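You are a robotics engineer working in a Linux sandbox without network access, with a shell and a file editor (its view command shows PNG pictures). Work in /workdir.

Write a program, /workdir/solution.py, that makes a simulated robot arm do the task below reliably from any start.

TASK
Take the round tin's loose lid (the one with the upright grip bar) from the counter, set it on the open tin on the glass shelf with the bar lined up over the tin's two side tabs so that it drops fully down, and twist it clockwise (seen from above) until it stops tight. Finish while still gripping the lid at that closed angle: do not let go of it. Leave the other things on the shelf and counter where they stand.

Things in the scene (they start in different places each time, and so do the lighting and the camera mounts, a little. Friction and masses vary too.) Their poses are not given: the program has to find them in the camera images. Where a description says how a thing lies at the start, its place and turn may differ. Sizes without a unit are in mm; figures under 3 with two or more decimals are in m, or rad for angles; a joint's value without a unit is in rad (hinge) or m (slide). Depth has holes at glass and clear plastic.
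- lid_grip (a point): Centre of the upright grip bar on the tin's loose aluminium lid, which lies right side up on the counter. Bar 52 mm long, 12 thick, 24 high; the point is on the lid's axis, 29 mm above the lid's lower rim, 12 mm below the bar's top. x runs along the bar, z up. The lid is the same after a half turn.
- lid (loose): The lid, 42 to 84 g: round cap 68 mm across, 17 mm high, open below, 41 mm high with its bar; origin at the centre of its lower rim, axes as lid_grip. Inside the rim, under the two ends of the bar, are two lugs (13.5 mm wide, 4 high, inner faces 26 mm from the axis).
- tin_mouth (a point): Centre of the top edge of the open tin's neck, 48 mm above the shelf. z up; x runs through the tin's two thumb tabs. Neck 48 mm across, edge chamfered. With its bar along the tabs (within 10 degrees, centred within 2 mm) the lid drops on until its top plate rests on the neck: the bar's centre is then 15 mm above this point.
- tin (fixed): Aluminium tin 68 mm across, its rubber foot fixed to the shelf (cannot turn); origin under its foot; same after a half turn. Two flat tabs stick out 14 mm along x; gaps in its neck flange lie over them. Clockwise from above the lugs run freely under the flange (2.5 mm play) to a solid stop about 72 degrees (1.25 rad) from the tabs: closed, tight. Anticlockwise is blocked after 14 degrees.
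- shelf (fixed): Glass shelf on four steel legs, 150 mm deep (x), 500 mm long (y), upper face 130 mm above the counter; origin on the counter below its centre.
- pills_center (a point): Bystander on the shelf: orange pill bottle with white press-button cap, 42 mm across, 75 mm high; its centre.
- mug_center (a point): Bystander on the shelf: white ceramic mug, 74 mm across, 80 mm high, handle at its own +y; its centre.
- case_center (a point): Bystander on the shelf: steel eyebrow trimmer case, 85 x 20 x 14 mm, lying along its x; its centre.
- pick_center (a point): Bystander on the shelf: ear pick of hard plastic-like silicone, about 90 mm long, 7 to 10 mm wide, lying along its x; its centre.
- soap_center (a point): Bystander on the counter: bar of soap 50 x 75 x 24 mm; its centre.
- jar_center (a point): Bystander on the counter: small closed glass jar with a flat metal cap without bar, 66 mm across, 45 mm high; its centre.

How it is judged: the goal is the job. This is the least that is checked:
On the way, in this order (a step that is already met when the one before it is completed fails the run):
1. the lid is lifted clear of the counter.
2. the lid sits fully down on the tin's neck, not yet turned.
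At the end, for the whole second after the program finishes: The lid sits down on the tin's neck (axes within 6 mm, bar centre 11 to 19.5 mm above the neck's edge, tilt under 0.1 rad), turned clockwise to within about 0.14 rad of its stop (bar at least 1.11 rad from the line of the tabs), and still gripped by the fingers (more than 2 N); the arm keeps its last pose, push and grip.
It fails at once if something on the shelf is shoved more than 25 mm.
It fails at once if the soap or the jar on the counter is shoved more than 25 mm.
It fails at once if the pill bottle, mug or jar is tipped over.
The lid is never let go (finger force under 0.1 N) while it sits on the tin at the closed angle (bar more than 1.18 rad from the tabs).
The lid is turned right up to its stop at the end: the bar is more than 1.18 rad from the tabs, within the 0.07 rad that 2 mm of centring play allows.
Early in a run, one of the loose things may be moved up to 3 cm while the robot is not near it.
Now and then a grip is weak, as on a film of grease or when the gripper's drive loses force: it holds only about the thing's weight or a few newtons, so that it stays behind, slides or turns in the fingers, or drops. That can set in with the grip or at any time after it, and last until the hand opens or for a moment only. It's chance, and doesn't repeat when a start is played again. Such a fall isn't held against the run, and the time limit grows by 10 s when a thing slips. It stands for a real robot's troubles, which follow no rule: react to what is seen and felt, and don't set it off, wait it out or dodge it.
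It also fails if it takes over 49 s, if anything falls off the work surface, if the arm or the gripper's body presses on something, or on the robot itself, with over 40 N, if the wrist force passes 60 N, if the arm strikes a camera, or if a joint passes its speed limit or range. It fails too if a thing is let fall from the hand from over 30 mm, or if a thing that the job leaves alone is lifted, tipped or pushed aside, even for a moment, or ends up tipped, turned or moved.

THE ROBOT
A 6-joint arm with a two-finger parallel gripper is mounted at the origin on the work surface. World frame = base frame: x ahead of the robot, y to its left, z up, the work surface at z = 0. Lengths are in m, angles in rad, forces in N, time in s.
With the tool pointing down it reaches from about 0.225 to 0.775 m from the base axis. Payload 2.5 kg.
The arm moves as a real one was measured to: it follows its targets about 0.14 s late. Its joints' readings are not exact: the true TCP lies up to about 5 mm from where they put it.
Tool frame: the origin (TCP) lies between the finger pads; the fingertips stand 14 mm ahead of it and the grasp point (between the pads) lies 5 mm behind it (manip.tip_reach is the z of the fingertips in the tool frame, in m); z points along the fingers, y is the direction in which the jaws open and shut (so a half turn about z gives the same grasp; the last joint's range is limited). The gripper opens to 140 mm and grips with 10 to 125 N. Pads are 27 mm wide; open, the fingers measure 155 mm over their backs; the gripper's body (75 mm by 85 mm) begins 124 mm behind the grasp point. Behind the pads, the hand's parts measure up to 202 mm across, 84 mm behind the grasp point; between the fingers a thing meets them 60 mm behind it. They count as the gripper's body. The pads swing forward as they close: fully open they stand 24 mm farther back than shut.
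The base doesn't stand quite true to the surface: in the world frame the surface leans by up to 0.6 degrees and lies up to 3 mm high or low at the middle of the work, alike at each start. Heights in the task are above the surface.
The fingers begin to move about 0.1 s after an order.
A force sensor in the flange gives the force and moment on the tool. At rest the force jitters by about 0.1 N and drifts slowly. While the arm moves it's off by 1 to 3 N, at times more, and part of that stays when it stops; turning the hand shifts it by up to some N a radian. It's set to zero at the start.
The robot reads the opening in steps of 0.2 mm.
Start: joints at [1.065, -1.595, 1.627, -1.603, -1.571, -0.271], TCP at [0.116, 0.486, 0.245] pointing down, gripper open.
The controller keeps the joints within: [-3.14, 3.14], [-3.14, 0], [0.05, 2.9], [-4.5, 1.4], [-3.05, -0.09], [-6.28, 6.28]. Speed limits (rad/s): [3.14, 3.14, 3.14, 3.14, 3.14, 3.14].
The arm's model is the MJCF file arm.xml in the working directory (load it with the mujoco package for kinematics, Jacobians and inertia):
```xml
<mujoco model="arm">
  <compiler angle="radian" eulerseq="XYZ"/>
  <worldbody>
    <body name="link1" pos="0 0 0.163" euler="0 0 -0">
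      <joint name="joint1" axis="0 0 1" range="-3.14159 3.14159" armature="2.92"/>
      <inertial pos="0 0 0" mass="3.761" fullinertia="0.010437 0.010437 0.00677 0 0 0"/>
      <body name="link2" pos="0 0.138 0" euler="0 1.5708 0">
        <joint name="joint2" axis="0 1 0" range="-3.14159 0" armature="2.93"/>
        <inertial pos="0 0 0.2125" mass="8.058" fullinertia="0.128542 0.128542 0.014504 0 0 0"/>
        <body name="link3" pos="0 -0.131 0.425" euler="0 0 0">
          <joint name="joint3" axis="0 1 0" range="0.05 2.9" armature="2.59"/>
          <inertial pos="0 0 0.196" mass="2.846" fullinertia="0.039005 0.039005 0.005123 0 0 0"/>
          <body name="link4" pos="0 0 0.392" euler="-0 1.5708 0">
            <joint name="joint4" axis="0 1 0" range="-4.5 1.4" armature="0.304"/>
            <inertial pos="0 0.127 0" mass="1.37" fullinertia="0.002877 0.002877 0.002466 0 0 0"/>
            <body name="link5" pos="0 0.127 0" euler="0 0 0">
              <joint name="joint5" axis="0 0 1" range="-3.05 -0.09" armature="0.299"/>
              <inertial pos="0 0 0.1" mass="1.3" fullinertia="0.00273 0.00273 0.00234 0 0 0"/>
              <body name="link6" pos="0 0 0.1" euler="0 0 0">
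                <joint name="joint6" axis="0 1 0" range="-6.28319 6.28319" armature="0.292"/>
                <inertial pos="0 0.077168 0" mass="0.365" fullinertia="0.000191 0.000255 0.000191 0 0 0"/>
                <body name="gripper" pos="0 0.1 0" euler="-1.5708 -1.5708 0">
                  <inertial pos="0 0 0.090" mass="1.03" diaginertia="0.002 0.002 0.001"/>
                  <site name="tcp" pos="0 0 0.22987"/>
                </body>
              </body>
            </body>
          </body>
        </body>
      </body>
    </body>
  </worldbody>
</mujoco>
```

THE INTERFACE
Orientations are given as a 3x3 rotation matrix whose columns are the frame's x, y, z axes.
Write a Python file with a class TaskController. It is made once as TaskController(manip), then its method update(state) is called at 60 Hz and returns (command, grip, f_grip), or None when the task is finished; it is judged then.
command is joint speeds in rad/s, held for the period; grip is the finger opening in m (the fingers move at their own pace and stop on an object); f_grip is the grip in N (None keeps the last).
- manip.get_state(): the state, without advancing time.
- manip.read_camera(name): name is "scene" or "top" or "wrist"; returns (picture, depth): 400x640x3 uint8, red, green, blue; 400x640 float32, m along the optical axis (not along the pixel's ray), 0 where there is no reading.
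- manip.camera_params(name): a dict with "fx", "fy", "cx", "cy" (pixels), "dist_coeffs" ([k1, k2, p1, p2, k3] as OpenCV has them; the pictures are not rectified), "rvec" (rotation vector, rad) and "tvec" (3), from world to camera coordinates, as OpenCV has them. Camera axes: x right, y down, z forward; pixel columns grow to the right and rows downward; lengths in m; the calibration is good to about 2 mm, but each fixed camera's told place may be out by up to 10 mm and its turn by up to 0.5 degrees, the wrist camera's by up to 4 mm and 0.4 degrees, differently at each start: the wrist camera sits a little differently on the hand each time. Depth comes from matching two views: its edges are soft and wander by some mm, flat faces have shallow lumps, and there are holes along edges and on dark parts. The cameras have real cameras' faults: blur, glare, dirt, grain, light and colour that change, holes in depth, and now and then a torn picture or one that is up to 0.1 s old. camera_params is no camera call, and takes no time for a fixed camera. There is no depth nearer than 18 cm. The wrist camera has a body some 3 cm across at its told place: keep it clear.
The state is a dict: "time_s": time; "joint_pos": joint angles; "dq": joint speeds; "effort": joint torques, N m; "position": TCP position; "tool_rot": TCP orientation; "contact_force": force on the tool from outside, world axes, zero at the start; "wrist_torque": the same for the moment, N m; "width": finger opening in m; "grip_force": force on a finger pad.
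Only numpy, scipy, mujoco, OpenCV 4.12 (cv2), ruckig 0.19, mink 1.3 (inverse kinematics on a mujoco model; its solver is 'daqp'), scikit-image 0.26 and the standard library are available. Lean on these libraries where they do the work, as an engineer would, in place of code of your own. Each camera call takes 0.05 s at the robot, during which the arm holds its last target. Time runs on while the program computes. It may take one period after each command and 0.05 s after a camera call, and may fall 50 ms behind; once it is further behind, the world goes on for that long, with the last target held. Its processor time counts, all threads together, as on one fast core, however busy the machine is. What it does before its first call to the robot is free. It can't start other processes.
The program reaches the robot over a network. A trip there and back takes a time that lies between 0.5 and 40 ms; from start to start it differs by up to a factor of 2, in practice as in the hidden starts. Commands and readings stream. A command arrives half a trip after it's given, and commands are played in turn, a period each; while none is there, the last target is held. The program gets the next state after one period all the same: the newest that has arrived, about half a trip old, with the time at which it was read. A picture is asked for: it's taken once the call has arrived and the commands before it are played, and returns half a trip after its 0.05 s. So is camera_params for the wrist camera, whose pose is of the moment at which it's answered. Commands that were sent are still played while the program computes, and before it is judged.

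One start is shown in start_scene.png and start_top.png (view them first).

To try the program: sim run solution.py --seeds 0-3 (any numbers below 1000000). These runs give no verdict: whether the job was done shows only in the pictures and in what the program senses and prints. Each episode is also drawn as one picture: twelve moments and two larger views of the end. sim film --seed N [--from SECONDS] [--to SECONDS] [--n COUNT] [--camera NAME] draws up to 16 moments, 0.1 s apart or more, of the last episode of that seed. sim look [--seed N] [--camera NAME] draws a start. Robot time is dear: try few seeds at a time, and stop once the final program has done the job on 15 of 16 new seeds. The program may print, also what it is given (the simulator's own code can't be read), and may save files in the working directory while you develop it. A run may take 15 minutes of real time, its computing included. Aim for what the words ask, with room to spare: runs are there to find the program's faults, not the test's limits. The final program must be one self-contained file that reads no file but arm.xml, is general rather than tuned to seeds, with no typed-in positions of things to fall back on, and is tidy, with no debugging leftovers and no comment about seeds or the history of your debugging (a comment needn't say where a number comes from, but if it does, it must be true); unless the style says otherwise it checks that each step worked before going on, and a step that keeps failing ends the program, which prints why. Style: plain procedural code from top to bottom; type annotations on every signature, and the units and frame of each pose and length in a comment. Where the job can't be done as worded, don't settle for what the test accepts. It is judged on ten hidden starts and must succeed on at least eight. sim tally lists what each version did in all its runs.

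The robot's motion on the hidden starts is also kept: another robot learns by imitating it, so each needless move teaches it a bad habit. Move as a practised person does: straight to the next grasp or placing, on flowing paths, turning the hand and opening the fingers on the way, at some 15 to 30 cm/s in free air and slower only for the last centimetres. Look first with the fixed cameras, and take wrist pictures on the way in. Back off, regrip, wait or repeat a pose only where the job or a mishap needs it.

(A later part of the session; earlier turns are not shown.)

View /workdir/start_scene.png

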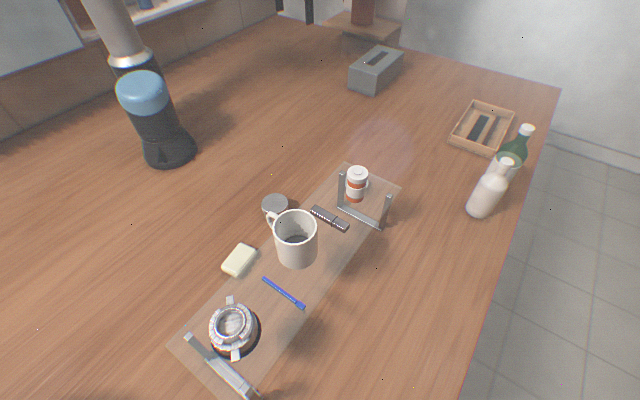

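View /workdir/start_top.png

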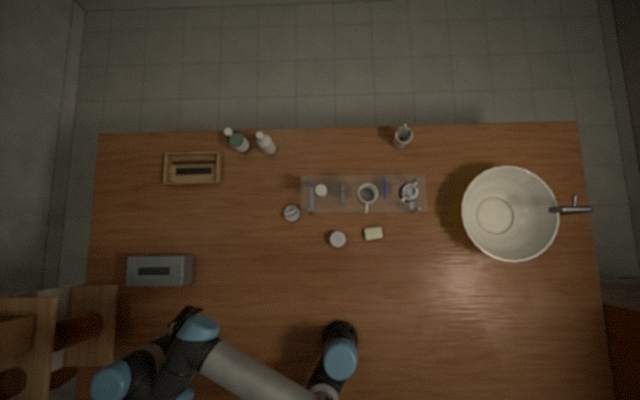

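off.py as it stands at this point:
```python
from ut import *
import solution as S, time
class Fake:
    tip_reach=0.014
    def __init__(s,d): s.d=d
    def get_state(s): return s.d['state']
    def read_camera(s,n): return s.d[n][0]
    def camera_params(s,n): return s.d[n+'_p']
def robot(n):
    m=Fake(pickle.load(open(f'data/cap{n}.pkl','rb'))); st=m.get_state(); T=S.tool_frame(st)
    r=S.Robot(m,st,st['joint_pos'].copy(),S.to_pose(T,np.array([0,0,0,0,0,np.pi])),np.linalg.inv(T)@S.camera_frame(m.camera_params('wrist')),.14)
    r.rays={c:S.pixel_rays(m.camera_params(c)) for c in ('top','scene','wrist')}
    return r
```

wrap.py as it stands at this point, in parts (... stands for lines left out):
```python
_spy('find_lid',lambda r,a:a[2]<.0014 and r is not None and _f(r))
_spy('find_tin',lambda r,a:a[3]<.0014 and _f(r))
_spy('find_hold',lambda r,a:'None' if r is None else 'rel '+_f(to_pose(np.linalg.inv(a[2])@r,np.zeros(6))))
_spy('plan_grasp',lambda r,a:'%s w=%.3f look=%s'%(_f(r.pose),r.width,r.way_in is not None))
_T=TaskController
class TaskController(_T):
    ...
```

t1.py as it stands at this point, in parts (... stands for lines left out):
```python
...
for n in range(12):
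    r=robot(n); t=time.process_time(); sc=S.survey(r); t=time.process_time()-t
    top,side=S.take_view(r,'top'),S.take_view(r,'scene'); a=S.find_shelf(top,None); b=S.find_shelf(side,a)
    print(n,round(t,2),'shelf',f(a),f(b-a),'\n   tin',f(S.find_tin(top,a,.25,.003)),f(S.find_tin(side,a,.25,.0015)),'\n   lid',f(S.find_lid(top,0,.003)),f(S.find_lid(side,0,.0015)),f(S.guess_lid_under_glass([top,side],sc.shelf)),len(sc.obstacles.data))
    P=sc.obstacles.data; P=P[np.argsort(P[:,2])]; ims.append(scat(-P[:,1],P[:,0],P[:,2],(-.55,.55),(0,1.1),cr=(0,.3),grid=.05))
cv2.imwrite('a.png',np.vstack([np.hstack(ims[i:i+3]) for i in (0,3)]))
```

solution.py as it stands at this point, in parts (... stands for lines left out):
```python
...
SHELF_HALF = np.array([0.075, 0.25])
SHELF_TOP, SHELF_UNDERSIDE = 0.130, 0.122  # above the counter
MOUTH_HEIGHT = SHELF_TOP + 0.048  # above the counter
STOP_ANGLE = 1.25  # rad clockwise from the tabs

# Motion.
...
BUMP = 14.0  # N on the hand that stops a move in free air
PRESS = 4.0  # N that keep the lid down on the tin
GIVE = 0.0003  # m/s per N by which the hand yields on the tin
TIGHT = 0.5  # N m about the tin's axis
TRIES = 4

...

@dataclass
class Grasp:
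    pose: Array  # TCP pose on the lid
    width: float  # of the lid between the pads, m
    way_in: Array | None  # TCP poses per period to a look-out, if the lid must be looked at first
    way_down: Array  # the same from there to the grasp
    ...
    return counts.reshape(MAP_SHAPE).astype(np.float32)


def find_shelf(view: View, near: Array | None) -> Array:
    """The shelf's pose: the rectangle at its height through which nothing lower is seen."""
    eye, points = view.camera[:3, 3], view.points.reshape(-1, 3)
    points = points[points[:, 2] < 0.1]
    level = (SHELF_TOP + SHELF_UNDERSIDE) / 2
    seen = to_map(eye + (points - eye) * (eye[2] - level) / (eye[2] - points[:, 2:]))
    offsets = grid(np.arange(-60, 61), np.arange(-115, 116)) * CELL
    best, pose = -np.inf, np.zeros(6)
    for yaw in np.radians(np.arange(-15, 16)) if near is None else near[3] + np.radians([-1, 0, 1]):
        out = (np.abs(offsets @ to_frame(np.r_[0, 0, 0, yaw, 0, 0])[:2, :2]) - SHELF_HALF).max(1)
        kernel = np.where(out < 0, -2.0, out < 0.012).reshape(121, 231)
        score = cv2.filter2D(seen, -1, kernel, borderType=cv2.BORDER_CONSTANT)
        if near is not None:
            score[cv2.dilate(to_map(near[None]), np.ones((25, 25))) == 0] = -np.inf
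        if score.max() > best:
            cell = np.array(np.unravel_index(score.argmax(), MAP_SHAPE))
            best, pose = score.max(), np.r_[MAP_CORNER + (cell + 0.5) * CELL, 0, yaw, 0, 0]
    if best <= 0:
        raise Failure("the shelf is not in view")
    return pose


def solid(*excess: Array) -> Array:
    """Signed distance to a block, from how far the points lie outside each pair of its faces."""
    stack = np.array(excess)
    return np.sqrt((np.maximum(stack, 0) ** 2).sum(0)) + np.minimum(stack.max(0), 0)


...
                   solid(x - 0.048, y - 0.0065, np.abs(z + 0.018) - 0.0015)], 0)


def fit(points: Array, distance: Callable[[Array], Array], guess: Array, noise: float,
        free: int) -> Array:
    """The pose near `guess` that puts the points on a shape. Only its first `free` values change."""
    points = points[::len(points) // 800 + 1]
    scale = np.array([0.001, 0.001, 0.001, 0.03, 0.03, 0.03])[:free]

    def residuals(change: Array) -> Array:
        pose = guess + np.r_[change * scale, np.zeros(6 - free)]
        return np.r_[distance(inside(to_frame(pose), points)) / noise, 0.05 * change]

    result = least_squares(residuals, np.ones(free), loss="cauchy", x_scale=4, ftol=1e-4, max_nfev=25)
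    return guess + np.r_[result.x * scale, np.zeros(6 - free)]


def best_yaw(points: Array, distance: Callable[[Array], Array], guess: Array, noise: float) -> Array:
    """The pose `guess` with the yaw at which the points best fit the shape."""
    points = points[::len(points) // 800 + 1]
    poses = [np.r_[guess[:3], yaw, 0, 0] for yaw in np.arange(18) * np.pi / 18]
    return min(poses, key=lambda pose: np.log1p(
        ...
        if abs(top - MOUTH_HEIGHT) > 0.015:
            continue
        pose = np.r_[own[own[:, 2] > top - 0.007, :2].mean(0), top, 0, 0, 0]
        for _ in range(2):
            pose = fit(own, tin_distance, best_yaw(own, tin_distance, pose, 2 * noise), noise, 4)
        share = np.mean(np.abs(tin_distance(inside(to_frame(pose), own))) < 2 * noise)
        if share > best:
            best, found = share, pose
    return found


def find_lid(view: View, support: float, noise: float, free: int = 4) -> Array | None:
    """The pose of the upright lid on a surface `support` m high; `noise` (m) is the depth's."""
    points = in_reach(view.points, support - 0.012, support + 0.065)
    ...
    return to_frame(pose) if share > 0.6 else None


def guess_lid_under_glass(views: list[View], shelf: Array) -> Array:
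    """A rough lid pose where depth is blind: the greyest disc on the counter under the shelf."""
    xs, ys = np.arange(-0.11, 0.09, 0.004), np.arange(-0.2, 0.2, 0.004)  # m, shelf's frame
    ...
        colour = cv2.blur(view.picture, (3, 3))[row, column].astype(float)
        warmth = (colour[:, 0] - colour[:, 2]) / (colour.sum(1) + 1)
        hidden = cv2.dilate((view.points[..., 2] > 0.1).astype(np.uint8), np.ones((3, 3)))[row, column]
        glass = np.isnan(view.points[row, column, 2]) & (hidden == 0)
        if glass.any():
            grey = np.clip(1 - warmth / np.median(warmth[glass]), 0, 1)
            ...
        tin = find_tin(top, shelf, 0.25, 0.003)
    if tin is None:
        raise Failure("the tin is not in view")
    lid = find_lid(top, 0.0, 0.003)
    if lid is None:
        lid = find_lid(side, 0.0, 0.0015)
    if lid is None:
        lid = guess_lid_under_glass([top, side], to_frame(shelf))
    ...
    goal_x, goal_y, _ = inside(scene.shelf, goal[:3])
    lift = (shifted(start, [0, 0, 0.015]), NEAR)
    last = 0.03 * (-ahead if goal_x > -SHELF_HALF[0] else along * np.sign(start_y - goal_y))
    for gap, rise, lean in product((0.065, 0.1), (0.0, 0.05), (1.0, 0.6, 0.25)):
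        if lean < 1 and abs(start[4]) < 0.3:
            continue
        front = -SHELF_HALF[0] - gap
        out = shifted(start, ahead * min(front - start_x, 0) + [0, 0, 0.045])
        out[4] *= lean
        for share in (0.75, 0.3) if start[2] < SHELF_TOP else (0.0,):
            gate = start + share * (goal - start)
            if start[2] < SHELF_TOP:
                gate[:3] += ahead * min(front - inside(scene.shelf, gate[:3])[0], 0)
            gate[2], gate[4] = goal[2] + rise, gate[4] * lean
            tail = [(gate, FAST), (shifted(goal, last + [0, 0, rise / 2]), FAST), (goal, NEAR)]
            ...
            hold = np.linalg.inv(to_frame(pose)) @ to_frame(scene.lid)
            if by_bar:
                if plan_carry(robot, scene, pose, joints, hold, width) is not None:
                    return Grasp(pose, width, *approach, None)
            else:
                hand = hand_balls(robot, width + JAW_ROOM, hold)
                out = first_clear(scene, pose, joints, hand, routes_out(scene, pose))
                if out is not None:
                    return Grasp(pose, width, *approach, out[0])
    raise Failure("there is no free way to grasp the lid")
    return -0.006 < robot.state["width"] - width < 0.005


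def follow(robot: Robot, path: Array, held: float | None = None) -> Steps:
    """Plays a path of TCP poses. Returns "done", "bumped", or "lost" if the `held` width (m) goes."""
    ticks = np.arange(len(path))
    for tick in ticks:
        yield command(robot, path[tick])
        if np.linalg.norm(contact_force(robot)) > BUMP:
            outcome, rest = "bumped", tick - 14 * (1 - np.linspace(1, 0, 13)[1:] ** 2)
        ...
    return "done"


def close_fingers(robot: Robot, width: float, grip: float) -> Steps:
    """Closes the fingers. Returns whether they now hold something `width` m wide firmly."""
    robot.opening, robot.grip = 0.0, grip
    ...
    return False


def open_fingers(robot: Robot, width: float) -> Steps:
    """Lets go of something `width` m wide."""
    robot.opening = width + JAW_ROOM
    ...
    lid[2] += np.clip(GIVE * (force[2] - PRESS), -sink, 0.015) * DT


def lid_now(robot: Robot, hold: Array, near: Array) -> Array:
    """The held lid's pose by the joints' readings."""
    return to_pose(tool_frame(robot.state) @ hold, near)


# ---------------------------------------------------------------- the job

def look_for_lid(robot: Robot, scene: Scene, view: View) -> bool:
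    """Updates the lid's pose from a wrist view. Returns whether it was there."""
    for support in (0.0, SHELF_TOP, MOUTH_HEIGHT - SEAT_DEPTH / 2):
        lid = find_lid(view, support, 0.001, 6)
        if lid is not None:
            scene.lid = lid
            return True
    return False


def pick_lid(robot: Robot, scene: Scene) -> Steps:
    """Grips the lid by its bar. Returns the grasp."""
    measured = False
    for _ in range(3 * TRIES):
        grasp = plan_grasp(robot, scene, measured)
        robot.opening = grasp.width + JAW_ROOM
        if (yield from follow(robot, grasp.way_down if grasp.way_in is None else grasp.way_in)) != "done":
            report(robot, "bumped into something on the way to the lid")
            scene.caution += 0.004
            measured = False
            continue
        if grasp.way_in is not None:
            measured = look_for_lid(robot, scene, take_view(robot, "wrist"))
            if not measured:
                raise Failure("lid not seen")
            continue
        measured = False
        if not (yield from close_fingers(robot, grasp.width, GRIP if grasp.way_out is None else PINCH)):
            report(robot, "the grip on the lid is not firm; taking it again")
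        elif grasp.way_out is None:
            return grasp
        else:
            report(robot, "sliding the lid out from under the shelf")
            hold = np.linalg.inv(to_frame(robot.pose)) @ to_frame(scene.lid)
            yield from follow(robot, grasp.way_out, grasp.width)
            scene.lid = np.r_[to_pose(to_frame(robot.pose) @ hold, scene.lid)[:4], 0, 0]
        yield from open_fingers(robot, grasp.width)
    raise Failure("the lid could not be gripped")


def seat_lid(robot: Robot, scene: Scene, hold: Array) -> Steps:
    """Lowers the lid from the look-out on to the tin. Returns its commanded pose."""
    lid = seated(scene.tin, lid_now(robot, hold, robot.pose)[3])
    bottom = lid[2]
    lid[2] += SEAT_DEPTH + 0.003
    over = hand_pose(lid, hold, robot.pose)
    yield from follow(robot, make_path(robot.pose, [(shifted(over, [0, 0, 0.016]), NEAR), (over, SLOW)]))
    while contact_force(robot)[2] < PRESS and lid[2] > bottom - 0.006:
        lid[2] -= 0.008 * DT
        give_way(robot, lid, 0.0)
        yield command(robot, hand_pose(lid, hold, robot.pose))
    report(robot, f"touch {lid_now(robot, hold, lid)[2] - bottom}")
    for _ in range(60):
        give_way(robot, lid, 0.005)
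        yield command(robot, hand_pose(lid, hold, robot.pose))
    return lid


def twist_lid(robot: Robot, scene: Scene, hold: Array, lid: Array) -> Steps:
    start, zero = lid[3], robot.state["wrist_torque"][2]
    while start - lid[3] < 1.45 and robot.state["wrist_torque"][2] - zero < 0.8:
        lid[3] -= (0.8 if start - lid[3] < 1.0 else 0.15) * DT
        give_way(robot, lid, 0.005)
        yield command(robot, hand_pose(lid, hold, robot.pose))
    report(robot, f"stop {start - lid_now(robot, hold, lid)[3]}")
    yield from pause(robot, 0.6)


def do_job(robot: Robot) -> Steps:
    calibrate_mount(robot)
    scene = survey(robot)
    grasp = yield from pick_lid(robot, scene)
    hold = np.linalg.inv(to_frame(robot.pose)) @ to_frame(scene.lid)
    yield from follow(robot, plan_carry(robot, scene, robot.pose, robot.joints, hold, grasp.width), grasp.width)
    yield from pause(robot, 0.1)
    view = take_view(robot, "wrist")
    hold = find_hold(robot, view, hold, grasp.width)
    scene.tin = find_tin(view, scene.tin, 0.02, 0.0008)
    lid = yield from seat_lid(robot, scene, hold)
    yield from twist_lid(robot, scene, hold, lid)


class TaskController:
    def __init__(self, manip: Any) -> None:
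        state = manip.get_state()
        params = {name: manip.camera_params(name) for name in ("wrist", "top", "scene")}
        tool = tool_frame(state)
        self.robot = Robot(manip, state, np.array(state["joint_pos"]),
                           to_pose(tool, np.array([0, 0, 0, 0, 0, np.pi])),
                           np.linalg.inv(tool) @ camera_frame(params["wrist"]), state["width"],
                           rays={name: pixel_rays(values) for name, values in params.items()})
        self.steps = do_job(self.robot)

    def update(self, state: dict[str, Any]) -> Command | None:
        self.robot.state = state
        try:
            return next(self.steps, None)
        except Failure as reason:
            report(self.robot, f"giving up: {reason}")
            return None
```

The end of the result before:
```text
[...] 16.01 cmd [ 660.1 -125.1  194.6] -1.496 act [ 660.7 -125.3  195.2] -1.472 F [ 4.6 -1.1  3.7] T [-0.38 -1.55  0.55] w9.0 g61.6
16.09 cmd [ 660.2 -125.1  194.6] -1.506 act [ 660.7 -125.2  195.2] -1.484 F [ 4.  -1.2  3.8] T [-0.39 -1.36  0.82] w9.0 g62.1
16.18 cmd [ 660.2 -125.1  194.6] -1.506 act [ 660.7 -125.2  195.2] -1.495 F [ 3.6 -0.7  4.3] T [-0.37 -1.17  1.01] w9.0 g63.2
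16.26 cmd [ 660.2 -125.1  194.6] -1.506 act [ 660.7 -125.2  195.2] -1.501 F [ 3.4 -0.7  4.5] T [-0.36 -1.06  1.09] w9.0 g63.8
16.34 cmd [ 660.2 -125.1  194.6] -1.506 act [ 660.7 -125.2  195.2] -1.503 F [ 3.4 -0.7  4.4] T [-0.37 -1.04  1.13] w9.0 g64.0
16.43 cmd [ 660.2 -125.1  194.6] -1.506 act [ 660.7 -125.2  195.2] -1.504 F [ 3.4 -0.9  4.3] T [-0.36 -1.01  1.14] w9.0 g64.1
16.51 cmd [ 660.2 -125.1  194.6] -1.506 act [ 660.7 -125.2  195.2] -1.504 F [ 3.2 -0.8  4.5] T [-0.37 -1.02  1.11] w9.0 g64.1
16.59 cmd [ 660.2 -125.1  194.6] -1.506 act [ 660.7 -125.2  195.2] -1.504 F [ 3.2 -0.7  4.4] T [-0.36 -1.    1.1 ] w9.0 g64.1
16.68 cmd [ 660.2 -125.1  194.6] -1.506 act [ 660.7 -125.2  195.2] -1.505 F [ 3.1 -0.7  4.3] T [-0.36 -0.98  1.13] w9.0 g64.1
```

View /workdir/pics/film_15_1.png

```bash
cd /workdir; cat > t4.py <<'E'
from off import *
V=pickle.load(open('data/run1.pkl','rb'))['views']
v=S.View(V[3][2],V[3][3],V[3][4],None)
ls=S.least_squares
def spy(*a,**k):
    r=ls(*a,**k); print('  nfev',r.nfev,r.status,round(r.cost,1),r.x.round(2)); return r
S.least_squares=spy
p=S.find_lid(v,0,.001,6); print(p)
P=S.around(S.in_reach(v.points,-.012,.065),p,.05); Q=S.inside(S.to_frame(p),P)
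a=scat(Q[:,0],Q[:,1],Q[:,2],(-.05,.05),(-.05,.05),600,grid=.002)
b=scat(Q[:,1],Q[:,2],Q[:,0],(-.05,.05),(-.02,.08),600,grid=.002)
r=robot(1); r.state=V[4][1]; v2=S.View(V[4][2],V[4][3],V[4][4],None)
h=S.find_hold(r,v2,S.to_frame(np.array([0,0,.035,0,0,np.pi])),.012); print(S.to_pose(h,np.zeros(6)))
Q=S.inside(S.tool_frame(r.state)@h,v2.points.reshape(-1,3)); Q=Q[(Q[:,2]>0)&(np.hypot(Q[:,0],Q[:,1])<.05)]; Q=Q[np.argsort(Q[:,2])]
c=scat(Q[:,0],Q[:,1],Q[:,2],(-.05,.05),(-.05,.05),600,grid=.002)
cv2.imwrite('a.png',np.hstack([a,b,c]))
E
python t4.py
```

View /workdir/a.png

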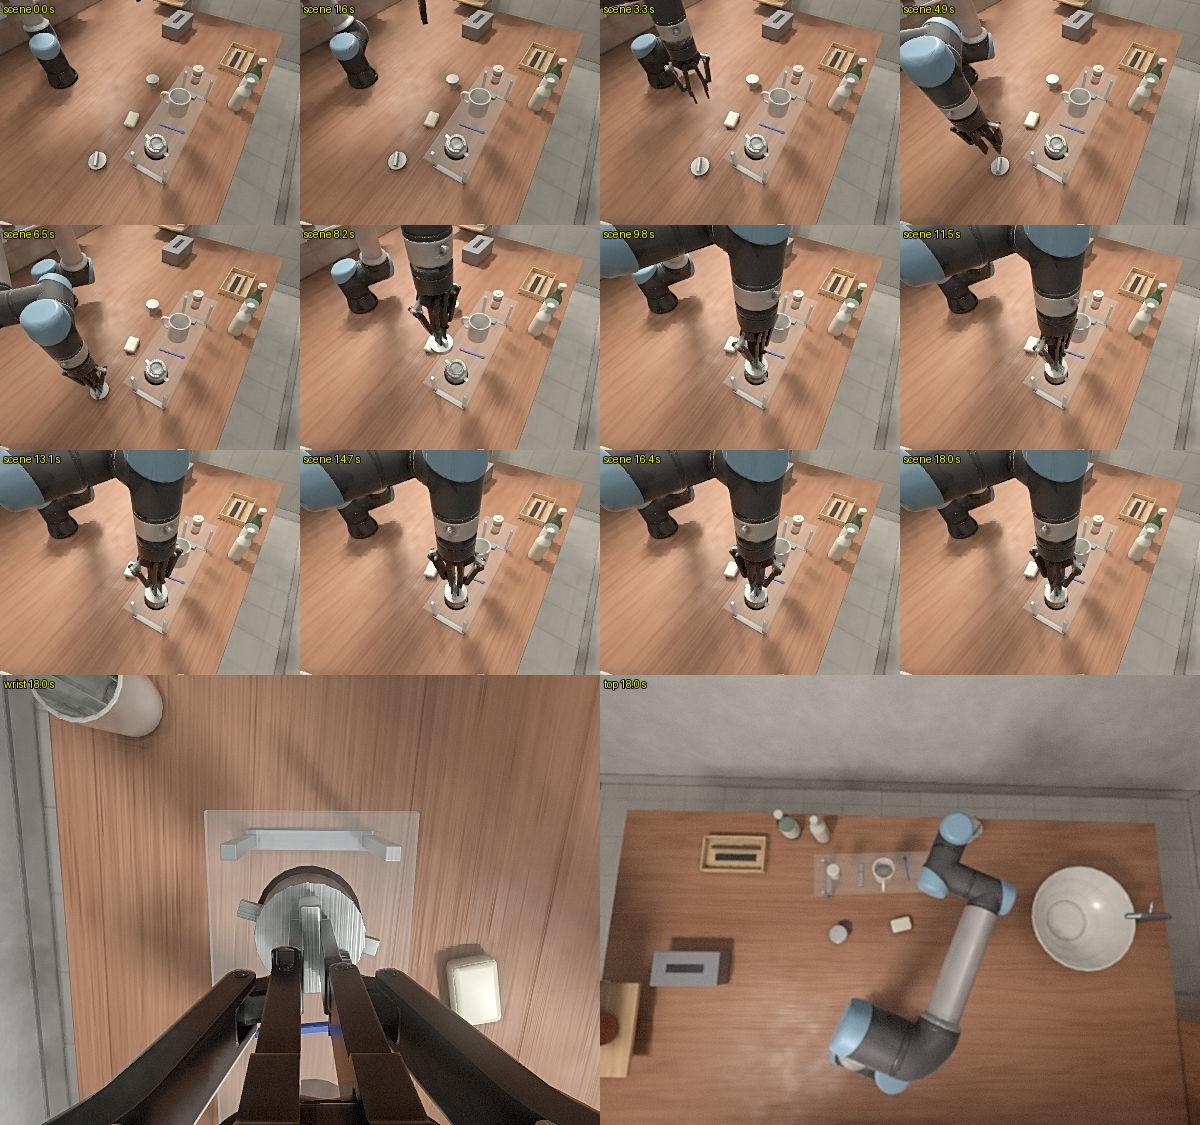

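```text
  nfev 21 2 272.7 [  5.73  26.12  -4.06 -18.12]
  nfev 11 2 465.3 [ 0.27  1.32  0.98 -1.3  -0.5   0.81]
  nfev 25 0 416.5 [ 11.81  -8.18  -3.17 -14.91]
  nfev 12 2 653.6 [ 1.07 -0.15 -0.26 -1.98  0.38  0.1 ]
  nfev 25 0 347.6 [ 24.15  23.06  -2.98 -25.13]
  nfev 25 0 482.2 [ 24.51   8.16  -0.53 -15.86   0.29  -0.05]
  nfev 7 2 55.3 [ 1.5   1.53 -1.76  1.68]
  nfev 6 2 143.7 [ 0.01 -0.39 -0.02  0.25 -0.13  0.37]
  nfev 16 2 171.4 [20.39 27.75 -1.6  -2.01]
  nfev 10 2 293.5 [-0.29  0.58 -0.59  0.33  0.47  0.14]
  nfev 14 2 170.8 [-5.43 38.33 -0.89  8.74]
  nfev 8 2 301.1 [0.09 0.2  0.04 9.98 0.2  0.19]
[ 4.95259002e-01 -2.48856520e-01 -1.78578822e-03  2.15239253e+00
 -3.99197203e-03  1.10067446e-02]
  nfev 6 2 20.1 [-0.24 -0.06 -0.65  1.3   0.09 -0.02]
  nfev 6 2 177.1 [ 0.07 -0.14  0.01  0.18  0.02 -0.02]
[-1.74743343e-04 -1.96697775e-04  3.43640846e-02  4.45504253e-02
  3.35922659e-03  3.14050979e+00]
```

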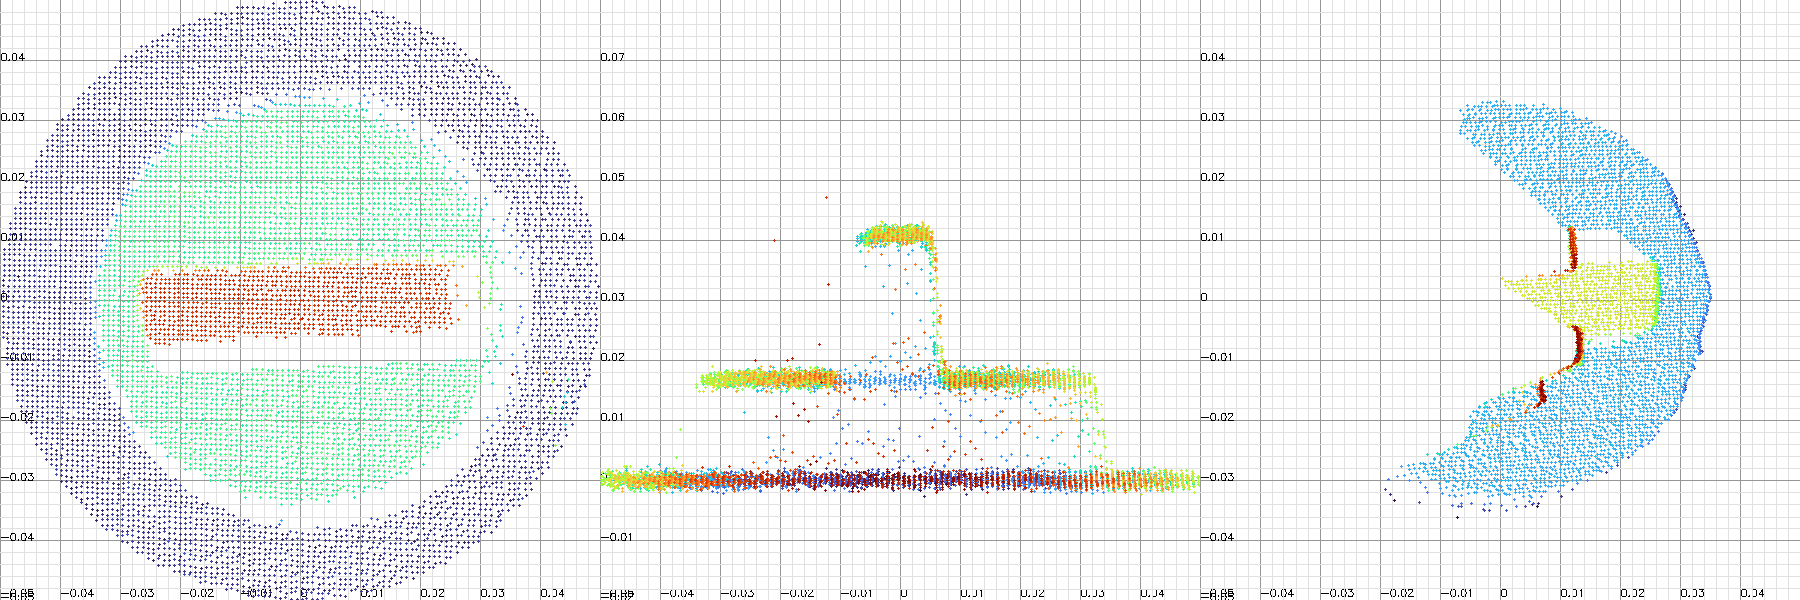

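```bash
cd /workdir; python - <<'E'
s=open('solution.py').read()
def rep(a,b):
    global s
    assert s.count(a)==1,(s.count(a),a); s=s.replace(a,b)
def block(a,b,new):
    global s
    i=s.index(a); j=s.index(b,i); s=s[:i]+new+s[j:]
block('def fit(','def best_yaw(','''def fit(points: Array, distance: Callable[[Array], Array], guess: Array, noise: float,
        free: tuple[int, ...] = (0, 1, 2, 3), count: int = 700) -> Array:
    """The pose near `guess` that puts about `count` of the points on a shape.

    `noise` (m) is how far off a good point may lie. Only the pose's `free` entries change."""
    points = points[::len(points) // count + 1]
    scale = np.diag([0.001, 0.001, 0.001, 0.03, 0.03, 0.03])[:, free]

    def residuals(change: Array) -> Array:
        return np.r_[distance(inside(to_frame(guess + scale @ change), points)) / noise, 0.05 * change]

    result = least_squares(residuals, np.zeros(len(free)), loss="cauchy", x_scale=3, ftol=1e-4, max_nfev=14)
    return guess + scale @ result.x


''')
rep("    points = points[::len(points) // 800 + 1]\n    poses","    points = points[::len(points) // 700 + 1]\n    poses")
rep('''        for _ in range(2):
            pose = fit(own, tin_distance, best_yaw(own, tin_distance, pose, 2 * noise), noise, 4)
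''','''        for count in (400, 2500):
            pose = fit(own, tin_distance, best_yaw(own, tin_distance, pose, 2 * noise), noise, count=count)
''')
block('def find_lid(','def guess_lid_under_glass(','''def find_lid(view: View, support: float, noise: float, near: Array) -> Array | None:
    """The pose of the upright lid on a surface `support` m high; `noise` (m) is the depth's.

    The search begins at the world point `near`."""
    points = in_reach(view.points, support - 0.012, support + 0.065)
    centres = blob_centres(points[points[:, 2] > support + 0.03], 0.02, 0.075)
    for centre in sorted(centres, key=lambda centre: np.linalg.norm(centre - near[:2])):
        own = around(points, centre, 0.048)
        if np.mean(np.abs(own[:, 2] - support - LID_HEIGHT) < 0.008) < 0.15:
            continue
        pose = best_yaw(own, lying_lid_distance, np.r_[centre, support, 0, 0, 0], 2 * noise)
        pose = fit(own, lying_lid_distance, pose, 2 * noise)
        own = around(points, pose, LID_RADIUS + 0.005)
        pose = fit(own, lying_lid_distance, pose, noise, tuple(range(6 if support > 0 else 4)), 2000)
        local = inside(to_frame(pose), own)
        fitting = local[np.abs(lying_lid_distance(local)) < 2 * noise, 2]
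        on_bar, on_cap = (fitting > 0.03).sum(), (np.abs(fitting - LID_HEIGHT) < 0.005).sum()
        if len(fitting) > 0.78 * len(own) and min(on_bar, on_cap) > max(0.06 * len(own), 8):
            return pose
    return None


def find_hold(robot: Robot, view: View, hold: Array, width: float) -> Array | None:
    """The held lid's frame in the tool frame, or None if it is not there.

    From the frame `hold` it can only have slid between the pads or swung about the jaws' axis."""
    points = inside(tool_frame(robot.state), view.points[140:330, 220:460].reshape(-1, 3))
    points = points[np.linalg.norm(points - outside(hold, np.array([0, 0, 0.015])), axis=1) < 0.055]
    finger = np.abs(np.abs(points[:, 1]) - width / 2 - 0.006) < 0.009
    points = points[~(finger & (np.abs(points[:, 0]) < 0.017) & (points[:, 2] < 0.017))]
    if len(points) < 300:
        return None

    def distance(moved: Array) -> Array:
        return lid_distance(inside(hold, moved))

    for slide, swing in product((0.0, 0.01), (0.0, -0.3, 0.3)):
        slip = np.r_[-slide * hold[:3, 2], 0, swing, 0]
        for noise, count in ((0.003, 400), (0.0007, 2500)):
            slip = fit(points, distance, slip, noise, (0, 1, 2, 4), count)
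        if np.mean(np.abs(distance(inside(to_frame(slip), points))) < 0.0015) > 0.75:
            return to_frame(slip) @ hold
    return None


''')
rep("find_lid(top, 0.0, 0.003)","find_lid(top, 0.0, 0.003, shelf)"); rep("find_lid(side, 0.0, 0.0015)","find_lid(side, 0.0, 0.0015, shelf)")
rep("glass = np.isnan(view.points[row, column, 2]) & (hidden == 0)","bright = colour.sum(1) > 0.5 * np.median(colour.sum(1))\n        glass = np.isnan(view.points[row, column, 2]) & (hidden == 0) & bright")
block('def find_shelf(','def solid(','''def find_shelf(view: View, near: Array | None) -> Array:
    """The shelf's pose, `near` a pose if given: the rectangle through which nothing lower has depth."""
    eye, points = view.camera[:3, 3], view.points.reshape(-1, 3)
    points = points[points[:, 2] < 0.1]
    level = (SHELF_TOP + SHELF_UNDERSIDE) / 2
    seen = to_map(eye + (points - eye) * (eye[2] - level) / (eye[2] - points[:, 2:]))
    offsets = grid(np.arange(-50, 51), np.arange(-112, 113)) * CELL
    barred = False if near is None else cv2.dilate(to_map(near[None]), np.ones((25, 25))) == 0

    def match(yaw: float) -> tuple[float, Array]:
        x, y = np.abs(offsets @ to_frame(np.r_[0, 0, 0, yaw, 0, 0])[:2, :2]).T
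        out = np.maximum(x - SHELF_HALF[0], y - SHELF_HALF[1])
        kernel = np.where(out < 0, -2.0, out < 0.012).reshape(101, 225).astype(np.float32)
        score = np.where(barred, -np.inf, cv2.filter2D(seen, -1, kernel, borderType=cv2.BORDER_CONSTANT))
        cell = np.array(np.unravel_index(score.argmax(), MAP_SHAPE))
        return score.max(), np.r_[MAP_CORNER + (cell + 0.5) * CELL, 0, yaw, 0, 0]

    if near is None:
        near = max(map(match, np.radians(np.arange(-12, 13, 3))), key=lambda result: result[0])[1]
    score, pose = max(map(match, near[3] + np.radians([-1, 0, 1])), key=lambda result: result[0])
    if score <= 0:
        raise Failure("the shelf is not in view")
    return pose


''')
rep("""    for gap, rise, lean in product((0.065, 0.1), (0.0, 0.05), (1.0, 0.6, 0.25)):
""","""    if start[2] > SHELF_TOP:
        for height in np.maximum(start[2], goal[2] + np.array([0.0, 0.05])):
            yield [(np.r_[start[:2], height, start[3:]], NEAR), (np.r_[goal[:2], height, goal[3:]], FAST),
                   (goal, NEAR)]
        return
    for gap, rise, lean in product((0.065, 0.1), (0.0, 0.05), (1.0, 0.6, 0.25)):
""")
rep("(0.75, 0.3) if start[2] < SHELF_TOP else (0.0,):","(0.75, 0.3):")
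rep("""            if start[2] < SHELF_TOP:
                gate[:3] +=""","""            gate[:3] +=""")
rep("""    pose: Array  # TCP pose on the lid
""","""    hold: Array  # the lid's frame in the tool frame
""")
s=s.replace("Grasp(pose, width,","Grasp(hold, width,")
rep("TIGHT = 0.5  # N m about the tin's axis","TIGHT = 0.45  # N m about the tin's axis that mean the lid has met its stop")
rep("STOP_ANGLE =","SUPPORTS = (0.0, SHELF_TOP, MOUTH_HEIGHT - SEAT_DEPTH / 2)  # heights at which a dropped lid may lie\nSTOP_ANGLE =")
block('def close_fingers(','def open_fingers(','''def firm(robot: Robot, width: float) -> bool:
    """Whether the fingers grip something about `width` m wide with a good part of the ordered force."""
    return holds(robot, width) and robot.state["grip_force"] > 0.4 * robot.grip


def close_fingers(robot: Robot, width: float, grip: float) -> Steps:
    """Grips something `width` m wide with `grip` N, anew if that comes out weak. Returns whether it is firm."""
    for _ in range(2):
        robot.opening, robot.grip = 0.0, grip
        steady = 0
        for _ in range(round(0.8 / DT)):
            yield command(robot, robot.pose)
            steady = steady + 1 if firm(robot, width) else 0
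            if steady == 3:
                return True
        if not holds(robot, width):
            break
        report(robot, "the grip is weak; gripping again")
        yield from open_fingers(robot, width)
    return False


''')
block('def lid_now(','class TaskController','''def lid_now(robot: Robot, hold: Array, near: Array) -> Array:
    """The held lid's pose by the joints' readings; `hold` is its frame in the tool frame."""
    return to_pose(tool_frame(robot.state) @ hold, near)


def moment_on_lid(robot: Robot, lid: Array) -> Array:
    """The moment (N m, world axes) about the lid's origin, with the sensor's offset still in it."""
    flange = outside(tool_frame(robot.state), -MODEL.site("tcp").pos)
    return robot.state["wrist_torque"] + np.cross(flange - lid[:3], contact_force(robot))


# ---------------------------------------------------------------- the job

def spot_lid(scene: Scene, view: View, noise: float) -> bool:
    """Updates the lid's pose from a view whose depth is good to `noise` m. Returns whether it shows."""
    for support in sorted(SUPPORTS, key=lambda height: abs(height - scene.lid[2])):
        lid = find_lid(view, support, noise, scene.lid)
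        if lid is not None:
            scene.lid = lid
            return True
    return False


def search_for_lid(robot: Robot, scene: Scene, stand_back: bool) -> Steps:
    """Looks for a lid that is not where it was thought to be, from farther off if `stand_back`."""
    if stand_back:
        y = inside(scene.shelf, robot.pose[:3])[1]
        goal = np.r_[outside(scene.shelf, np.array([-0.2, y, 0.28])), robot.pose[3], 0, np.pi]
        way = first_clear(scene, robot.pose, robot.joints, hand_balls(robot, robot.opening),
                          routes_in(scene, robot.pose, goal))
        if way is not None:
            yield from follow(robot, way[0])
        if spot_lid(scene, take_view(robot, "wrist"), 0.0015):
            return
    top, side = take_view(robot, "top"), take_view(robot, "scene")
    if not spot_lid(scene, side, 0.0015) and not spot_lid(scene, top, 0.003):
        scene.lid = guess_lid_under_glass([top, side], scene.shelf)


def pick_lid(robot: Robot, scene: Scene, look_first: bool) -> Steps:
    """Grips the lid by its bar, sliding it out from under the shelf if need be. Returns the grasp."""
    misses = mishaps = 0
    look, measured = look_first, False
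    for _ in range(5 * TRIES):
        if max(misses, mishaps) == TRIES:
            break
        if look:
            seen = spot_lid(scene, take_view(robot, "wrist"), 0.001)
            measured = seen and np.linalg.norm(scene.lid[:3] - robot.pose[:3]) < 0.17
            if not seen:
                report(robot, "the lid is not in the wrist camera's view; searching")
                yield from search_for_lid(robot, scene, misses > 0)
                misses += 1
        grasp = plan_grasp(robot, scene, measured)
        look, measured = grasp.way_in is not None, False
        opening = grasp.width + JAW_ROOM
        if (yield from follow(robot, grasp.way_in if look else grasp.way_down, opening=opening)) != "done":
            report(robot, "bumped into something on the way to the lid")
            scene.caution += 0.004
            look, mishaps = False, mishaps + 1
        elif not look:
            if not (yield from close_fingers(robot, grasp.width, GRIP if grasp.way_out is None else PINCH)):
                report(robot, "the fingers did not get hold of the lid")
                mishaps += 1
            elif grasp.way_out is None:
                return grasp
            else:
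                report(robot, "sliding the lid out from under the shelf")
                yield from follow(robot, grasp.way_out, grasp.width)
                scene.lid = np.r_[to_pose(to_frame(robot.pose) @ grasp.hold, scene.lid)[:4], 0, 0]
            yield from open_fingers(robot, grasp.width)
    raise Failure("the lid cannot be found right side up" if misses == TRIES else "the lid cannot be gripped")


def bring_to_tin(robot: Robot, scene: Scene, grasp: Grasp) -> Steps:
    """Carries the lid to the tin and measures both there. Returns False if the lid is lost."""
    for _ in range(TRIES):
        path = plan_carry(robot, scene, robot.pose, robot.joints, grasp.hold, grasp.width)
        if path is None:
            raise Failure("there is no free way to the tin")
        outcome = yield from follow(robot, path, grasp.width)
        if outcome == "bumped":
            report(robot, "bumped into something on the way to the tin")
            scene.caution += 0.004
            continue
        yield from pause(robot, 0.08)  # the arm catches up, so even a late picture is true
        for _ in range(2):
            if not holds(robot, grasp.width):
                return False
            view = take_view(robot, "wrist")
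            hold, tin = find_hold(robot, view, grasp.hold, grasp.width), find_tin(view, scene.tin, 0.02, 0.0008)
            if hold is not None:
                grasp.hold = hold
                if tin is not None:
                    scene.tin = tin
                    return True
        report(robot, f"the wrist camera does not make out the {'held lid' if hold is None else 'tin'}")
    raise Failure("the lid cannot be lined up with the tin")


def seat_lid(robot: Robot, scene: Scene, grasp: Grasp) -> Steps:
    """Lowers the lid on to the tin. Returns its pose when it is fully down, or else None."""
    seat = seated(scene.tin, lid_now(robot, grasp.hold, robot.pose)[3])
    lid = shifted(seat, [0, 0, SEAT_DEPTH + 0.002])
    over = hand_pose(lid, grasp.hold, robot.pose)
    path = make_path(robot.pose, [(shifted(over, [0, 0, 0.015]), NEAR), (shifted(over, [0, 0, -0.001]), SLOW)])
    if (yield from follow(robot, path[path[:, 2] >= over[2]], grasp.width)) != "done":
        return None
    for _ in range(TRIES):
        unloaded = moment_on_lid(robot, lid)
        while contact_force(robot)[2] < PRESS and lid[2] > seat[2] - 0.02 and holds(robot, grasp.width):
            lid[2] -= (0.017 if lid[2] > seat[2] + 0.002 else 0.009) * DT
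            give_way(robot, lid, 0.0)
            yield command(robot, hand_pose(lid, grasp.hold, robot.pose))
        lid[2] = lid_now(robot, grasp.hold, lid)[2] - 0.0005
        levers = []
        for _ in range(12):
            give_way(robot, lid, 0.005)
            yield command(robot, hand_pose(lid, grasp.hold, robot.pose))
            levers.append(np.cross([0, 0, 1], moment_on_lid(robot, lid) - unloaded))
        if not holds(robot, grasp.width):
            return None
        if not -0.002 < lid_now(robot, grasp.hold, lid)[2] - seat[2] < 0.002:  # it may have slid in the grip
            hold = find_hold(robot, take_view(robot, "wrist"), grasp.hold, grasp.width)
            if hold is not None:
                grasp.hold, lid = hold, to_pose(to_frame(robot.pose) @ hold, lid)
        height = lid_now(robot, grasp.hold, lid)[2] - seat[2]
        if height < 0.003:
            return lid if height > -0.005 else None
        report(robot, f"the lid is caught {1000 * height:.0f} mm up; shifting it towards where it touches")
        side = np.mean(levers, 0)
        lid = np.r_[lid[:2] + 0.002 * side[:2] / np.linalg.norm(side), seat[2] + height + 0.002, seat[3:]]
        yield from follow(robot, make_path(robot.pose, [(hand_pose(lid, grasp.hold, robot.pose), SLOW)]))
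    return None


def turn_lid(robot: Robot, grasp: Grasp, lid: Array, goal: float, slow_from: float) -> Steps:
    """Turns the seated lid's commanded pose to the yaw `goal`, slowly past the yaw `slow_from`.

    Returns whether the lid stopped it first."""
    way = np.sign(goal - lid[3])
    unloaded, width = moment_on_lid(robot, lid)[2], robot.state["width"]
    speed = resistance = 0.0
    while way * (goal - lid[3]) > 0 and holds(robot, grasp.width):
        speed = min(speed + 4 * DT, 1.1, np.sqrt(0.25 ** 2 + 6 * max(way * (slow_from - lid[3]), 0)))
        lid[3] += way * speed * DT
        give_way(robot, lid, 0.005)
        yield command(robot, hand_pose(lid, grasp.hold, robot.pose))
        resistance += 0.5 * (-way * (moment_on_lid(robot, lid)[2] - unloaded) - resistance)
        if resistance > TIGHT or robot.state["width"] > width + 0.002:
            lid[3] = lid_now(robot, grasp.hold, lid)[3] + way * 0.015
            return True
    return False


def close_lid(robot: Robot, scene: Scene, grasp: Grasp, lid: Array) -> Steps:
    """Twists the seated lid to its stop. Returns whether it is tight; if not, it is turned back."""
    tabs = seated(scene.tin, lid[3])[3]
    for _ in range(2):
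        stopped = yield from turn_lid(robot, grasp, lid, tabs - STOP_ANGLE - 0.22, tabs - STOP_ANGLE + 0.03)
        for _ in range(12):
            give_way(robot, lid, 0.005)
            yield command(robot, hand_pose(lid, grasp.hold, robot.pose))
        angle = tabs - lid_now(robot, grasp.hold, lid)[3]
        if stopped and angle > STOP_ANGLE - 0.07 and firm(robot, grasp.width):
            report(robot, f"the lid is tight, {angle:.2f} rad from the tabs")
            return True
        report(robot, f"no firm stop at {angle:.2f} rad; turning back to grip again")
        back = tabs - max(min(angle, STOP_ANGLE) - 0.45, 0)  # it must not be let go at the closed angle
        yield from turn_lid(robot, grasp, lid, back, back)
        yield from pause(robot, 0.15)
        yield from open_fingers(robot, grasp.width)
        yield from close_fingers(robot, grasp.width, GRIP)
    yield from turn_lid(robot, grasp, lid, tabs, tabs)
    return False


def do_job(robot: Robot) -> Steps:
    calibrate_mount(robot)
    scene = survey(robot)
    grasp = yield from pick_lid(robot, scene, False)
    for _ in range(TRIES + 1):
        if (yield from bring_to_tin(robot, scene, grasp)):
            lid = yield from seat_lid(robot, scene, grasp)
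            if lid is not None and (yield from close_lid(robot, scene, grasp, lid)):
                return
        if not holds(robot, grasp.width):
            report(robot, "the lid has slipped out of the fingers")
            yield from open_fingers(robot, grasp.width)
            yield from pause(robot, 0.3)  # it comes to rest
            grasp = yield from pick_lid(robot, scene, True)
    raise Failure("the lid cannot be closed on the tin")


''')
rep('''def follow(robot: Robot, path: Array, held: float | None = None) -> Steps:
    """Plays a path of TCP poses. Returns "done", "bumped", or "lost" if the `held` width (m) goes."""
    ticks = np.arange(len(path))
    for tick in ticks:
''','''def follow(robot: Robot, path: Array, held: float | None = None, opening: float | None = None) -> Steps:
    """Plays a path of TCP poses, setting the fingers to `opening` (m) once they are up and away.

    Returns "done", "bumped", or "lost" if the fingers close past the `held` width (m)."""
    ticks = np.arange(len(path))
    for tick in ticks:
        if opening is not None and (opening > robot.opening or max(path[tick, 2] - 0.07, tick - 40) > 0):
            robot.opening = opening
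''')
open('solution.py','w').write(s)
w=open('wrap.py').read()
w=w.replace("_f(r.pose)","_f(r.way_down[-1])"); open('wrap.py','w').write(w)
t=open('t2.py').read().replace("g.pose","g.way_down[-1]"); open('t2.py','w').write(t)
t=open('t1.py').read().replace(",.003)),f(S.find_lid(side,0,.0015))",",.003,a)),f(S.find_lid(side,0,.0015,a))"); open('t1.py','w').write(t)
E
OPENBLAS_NUM_THREADS=1 python t1.py
cat > t5.py <<'E'
from off import *
np.set_printoptions(precision=3,suppress=True,linewidth=200)
for n,l in ((7,[.513,.103,2.82]),(0,[.508,-.032,2.5]),(2,[.539,.028,.9]),(7,[.549,.021,2.6]),(7,[.554,-.019,2.6]),(10,[.537,-.207,2.2]),(11,[.534,.141,2.9]),(11,[.535,.278,2.5])):
    r=robot(n); sc=S.survey(r); sc.lid=np.array([l[0],l[1],0,l[2],0,0]); print(n,l,S.inside(sc.shelf,sc.lid[:3]))
    for pose,w,j in S.grasp_options(r,sc,False)[:7]:
        hand=S.hand_balls(r,w+.028); c=[0,0,0,0]
        for look in S.look_outs(pose):
            if S.sees_lid(r,sc,look):
                c[0]+=1; room,jj=S.room_at(sc,look,hand)
                if room>S.END_MARGIN:
                    c[1]+=1
                    if S.first_clear(sc,look,jj,hand,S.routes_down(pose)):
                        c[2]+=1
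                        if c[2]<3: c[3]+=bool(S.first_clear(sc,r.pose,r.joints,hand,S.routes_in(sc,r.pose,look)))
        hold=np.linalg.inv(S.to_frame(pose))@S.to_frame(sc.lid)
        print('   ',np.degrees(pose[3:5]),'j3 %.2f'%j[2],c,'out',bool(S.first_clear(sc,pose,j,S.hand_balls(r,w+.028,hold),S.routes_out(sc,pose))))
E
OPENBLAS_NUM_THREADS=1 python t5.py
```

```text
0 0.23 shelf [ 0.5563  0.0563  0.     -0.0698] [-0.0025 -0.0025  0.      0.0175] 
   tin [0.5693 0.2134 0.1777 0.7011] [0.567  0.2111 0.1778 0.6576] 
   lid [ 0.4736  0.1645 -0.0001  0.4677] None [ 0.4783  0.1438  0.     -0.0611] 9536
1 0.2 shelf [0.6462 0.0587 0.     0.0524] [ 0.01 -0.01  0.    0.  ] 
   tin [ 0.658  -0.114   0.1776  2.915 ] [ 0.667  -0.1256  0.1773  2.9123] 
   lid [ 0.4693 -0.2316 -0.0005  2.0375] [ 0.4808 -0.241  -0.0004  2.1622] [ 0.5519 -0.1517  0.      0.0524] 9192
2 0.29 shelf [ 0.5513 -0.1288  0.     -0.0524] [-0.01    0.0025  0.      0.    ] 
   tin [ 0.539  -0.2893  0.1783  1.6538] [ 0.5273 -0.2876  0.1772  1.6922] 
   lid None None [ 0.5295 -0.1787  0.     -0.0524] 9175
3 0.21 shelf [ 0.6112 -0.0363  0.      0.    ] [-0.0025  0.0075  0.      0.0175] 
   tin [ 0.6019 -0.0382  0.1783  2.0745] [ 0.5998 -0.03    0.1772  2.0893] 
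   lid [ 0.5179 -0.0084  0.0001  0.875 ] None [ 0.5238 -0.0133  0.      0.0087] 9253
4 0.21 shelf [ 0.5487  0.1038  0.     -0.0524] [-0.0025 -0.0025  0.      0.    ] 
   tin [ 0.5467 -0.0599  0.1776  2.0631] [ 0.5478 -0.0617  0.1776  2.0865] 
   lid None None [ 0.5306 -0.0288  0.     -0.0524] 9506
5 0.2 shelf [ 0.6588  0.0312  0.     -0.0349] [0.     0.     0.     0.0175] 
   tin [0.6643 0.203  0.1783 1.6714] [0.6633 0.2045 0.1775 1.633 ] 
   lid [ 0.3751 -0.2494 -0.0004  1.1988] [ 0.3779 -0.2554 -0.0006  1.2377] [ 0.7021 -0.0699  0.     -0.0262] 9421
6 0.21 shelf [ 0.6938  0.0563  0.     -0.0175] [0.0025 0.     0.     0.0175] 
   tin [0.7076 0.0593 0.1787 2.615 ] [0.7079 0.0611 0.1775 2.6061] 
   lid [ 0.5508 -0.3019  0.0001  1.691 ] [ 0.5522 -0.298  -0.      1.7482] [ 0.5873 -0.1428  0.     -0.0087] 9900
7 0.2 shelf [ 0.5687  0.1162  0.     -0.0349] [-0.0025  0.0025  0.      0.    ] 
   tin [0.563  0.1225 0.1771 0.962 ] [0.5619 0.1284 0.1777 0.9969] 
   lid [ 0.5343 -0.1801 -0.001   0.237 ] [ 0.5273 -0.1706 -0.      0.2736] [ 0.4546  0.0374  0.     -0.0349] 8797
8 0.19 shelf [ 0.7037 -0.0038  0.      0.0349] [0.0075 0.005  0.     0.    ] 
   tin [ 0.7129 -0.0041  0.1799  2.7952] [ 0.7204 -0.0004  0.1774  2.7826] 
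   lid [ 0.3459 -0.2517  0.0028  0.2585] [ 0.3535 -0.2473 -0.0001  0.197 ] [0.7107 0.195  0.     0.0349] 9770
9 0.2 shelf [0.6913 0.0087 0.     0.0175] [-0.015  -0.005   0.      0.0175] 
   tin [ 0.6858 -0.158   0.1777  1.3252] [ 0.6714 -0.1615  0.1776  1.358 ] 
   lid [0.5048 0.0882 0.0005 1.328 ] [ 0.4899  0.0851 -0.0001  1.3738] [0.7364 0.0596 0.     0.0262] 8839
10 0.2 shelf [ 0.5663 -0.0913  0.     -0.0524] [0.005 0.005 0.    0.   ] 
   tin [0.5761 0.0794 0.1786 1.0031] [0.5802 0.0828 0.1779 1.0142] 
   lid [ 0.4521 -0.0395 -0.001   2.7593] None [ 0.4763 -0.0559  0.     -0.0524] 9800
11 0.28 shelf [ 0.5463  0.1212  0.     -0.0524] [ 0.0025 -0.0075  0.      0.    ] 
   tin [ 0.5481 -0.041   0.1765  1.9111] [ 0.552  -0.0481  0.177   1.9113] 
   lid None None [ 0.4894 -0.0357  0.     -0.0524] 8876
7 [0.513, 0.103, 2.82] [-0.054 -0.016  0.   ]
    [ -2. -32.] j3 2.48 [6, 2, 0, 0] out False
    [ 10. -40.] j3 2.61 [11, 5, 0, 0] out False
    [ 22. -46.] j3 2.68 [16, 3, 0, 0] out False
    [178.  32.] j3 2.48 [12, 1, 0, 0] out False
    [ 34. -52.] j3 2.69 [18, 5, 0, 0] out False
    [190.  40.] j3 2.61 [11, 2, 2, 2] out False
    [202.  46.] j3 2.68 [11, 2, 0, 0] out False
0 [0.508, -0.032, 2.5] [-0.042 -0.09   0.   ]
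    [ -3.5 -40. ] j3 2.65 [6, 5, 5, 2] out False
    [ -3.5 -46. ] j3 2.73 [9, 4, 4, 2] out False
    [  8.5 -46. ] j3 2.72 [10, 5, 5, 2] out False
    [-15.5 -46. ] j3 2.69 [10, 5, 5, 2] out False
    [ -3.5 -52. ] j3 2.78 [16, 5, 5, 2] out False
    [-15.5 -52. ] j3 2.73 [15, 6, 6, 2] out False
    [176.5  40. ] j3 2.65 [11, 2, 2, 2] out False
2 [0.539, 0.028, 0.9] [-0.015  0.155  0.   ]
    [ 21. -62.] j3 2.71 [10, 3, 2, 1] out False
    [ 21. -57.] j3 2.69 [8, 3, 3, 2] out False
    [ 33. -67.] j3 2.66 [13, 6, 6, 2] out False
    [ 21. -67.] j3 2.69 [13, 1, 1, 1] out False
    [201.  62.] j3 2.71 [7, 0, 0, 0] out False
    [201.  57.] j3 2.69 [8, 0, 0, 0] out False
7 [0.549, 0.021, 2.6] [-0.015 -0.097  0.   ]
    [ -2. -52.] j3 2.65 [5, 0, 0, 0] out False
    [ 10. -52.] j3 2.66 [6, 0, 0, 0] out False
    [178.  52.] j3 2.65 [9, 1, 1, 1] out False
    [-14. -52.] j3 2.59 [4, 1, 1, 1] out False
    [-14. -57.] j3 2.61 [8, 2, 2, 2] out False
    [ -2. -57.] j3 2.67 [9, 1, 1, 1] out False
    [166.  52.] j3 2.59 [9, 0, 0, 0] out False
7 [0.554, -0.019, 2.6] [-0.009 -0.137  0.   ]
    [-14. -57.] j3 2.62 [6, 1, 1, 0] out False
    [166.  57.] j3 2.62 [8, 1, 1, 0] out False
    [190. -67.] j3 0.42 [10, 1, 0, 0] out False
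    [202. -67.] j3 0.57 [9, 2, 2, 0] out False
10 [0.537, -0.207, 2.2] [-0.026 -0.12   0.   ]
    [ -3. -46.] j3 2.51 [4, 4, 4, 2] out False
    [-15. -52.] j3 2.58 [9, 3, 3, 2] out False
    [ -3. -52.] j3 2.56 [9, 9, 9, 2] out False
    [165.  52.] j3 2.58 [9, 1, 1, 1] out False
    [177.  46.] j3 2.51 [11, 2, 2, 2] out False
    [  9. -52.] j3 2.49 [9, 5, 0, 0] out False
    [177.  52.] j3 2.56 [9, 1, 1, 1] out False
11 [0.534, 0.141, 2.9] [-0.015  0.023  0.   ]
    [  9. -57.] j3 2.65 [9, 2, 2, 2] out False
    [ -3. -57.] j3 2.59 [9, 8, 8, 2] out False
    [-15. -57.] j3 2.49 [8, 4, 4, 2] out False
    [ -3. -52.] j3 2.58 [6, 6, 6, 2] out False
    [ 21. -62.] j3 2.68 [10, 1, 1, 1] out False
    [ -3. -62.] j3 2.58 [13, 7, 7, 2] out False
    [-15. -62.] j3 2.48 [11, 5, 5, 2] out False
11 [0.535, 0.278, 2.5] [-0.021  0.16   0.   ]
    [ 45. -67.] j3 2.50 [11, 7, 0, 0] out True
```

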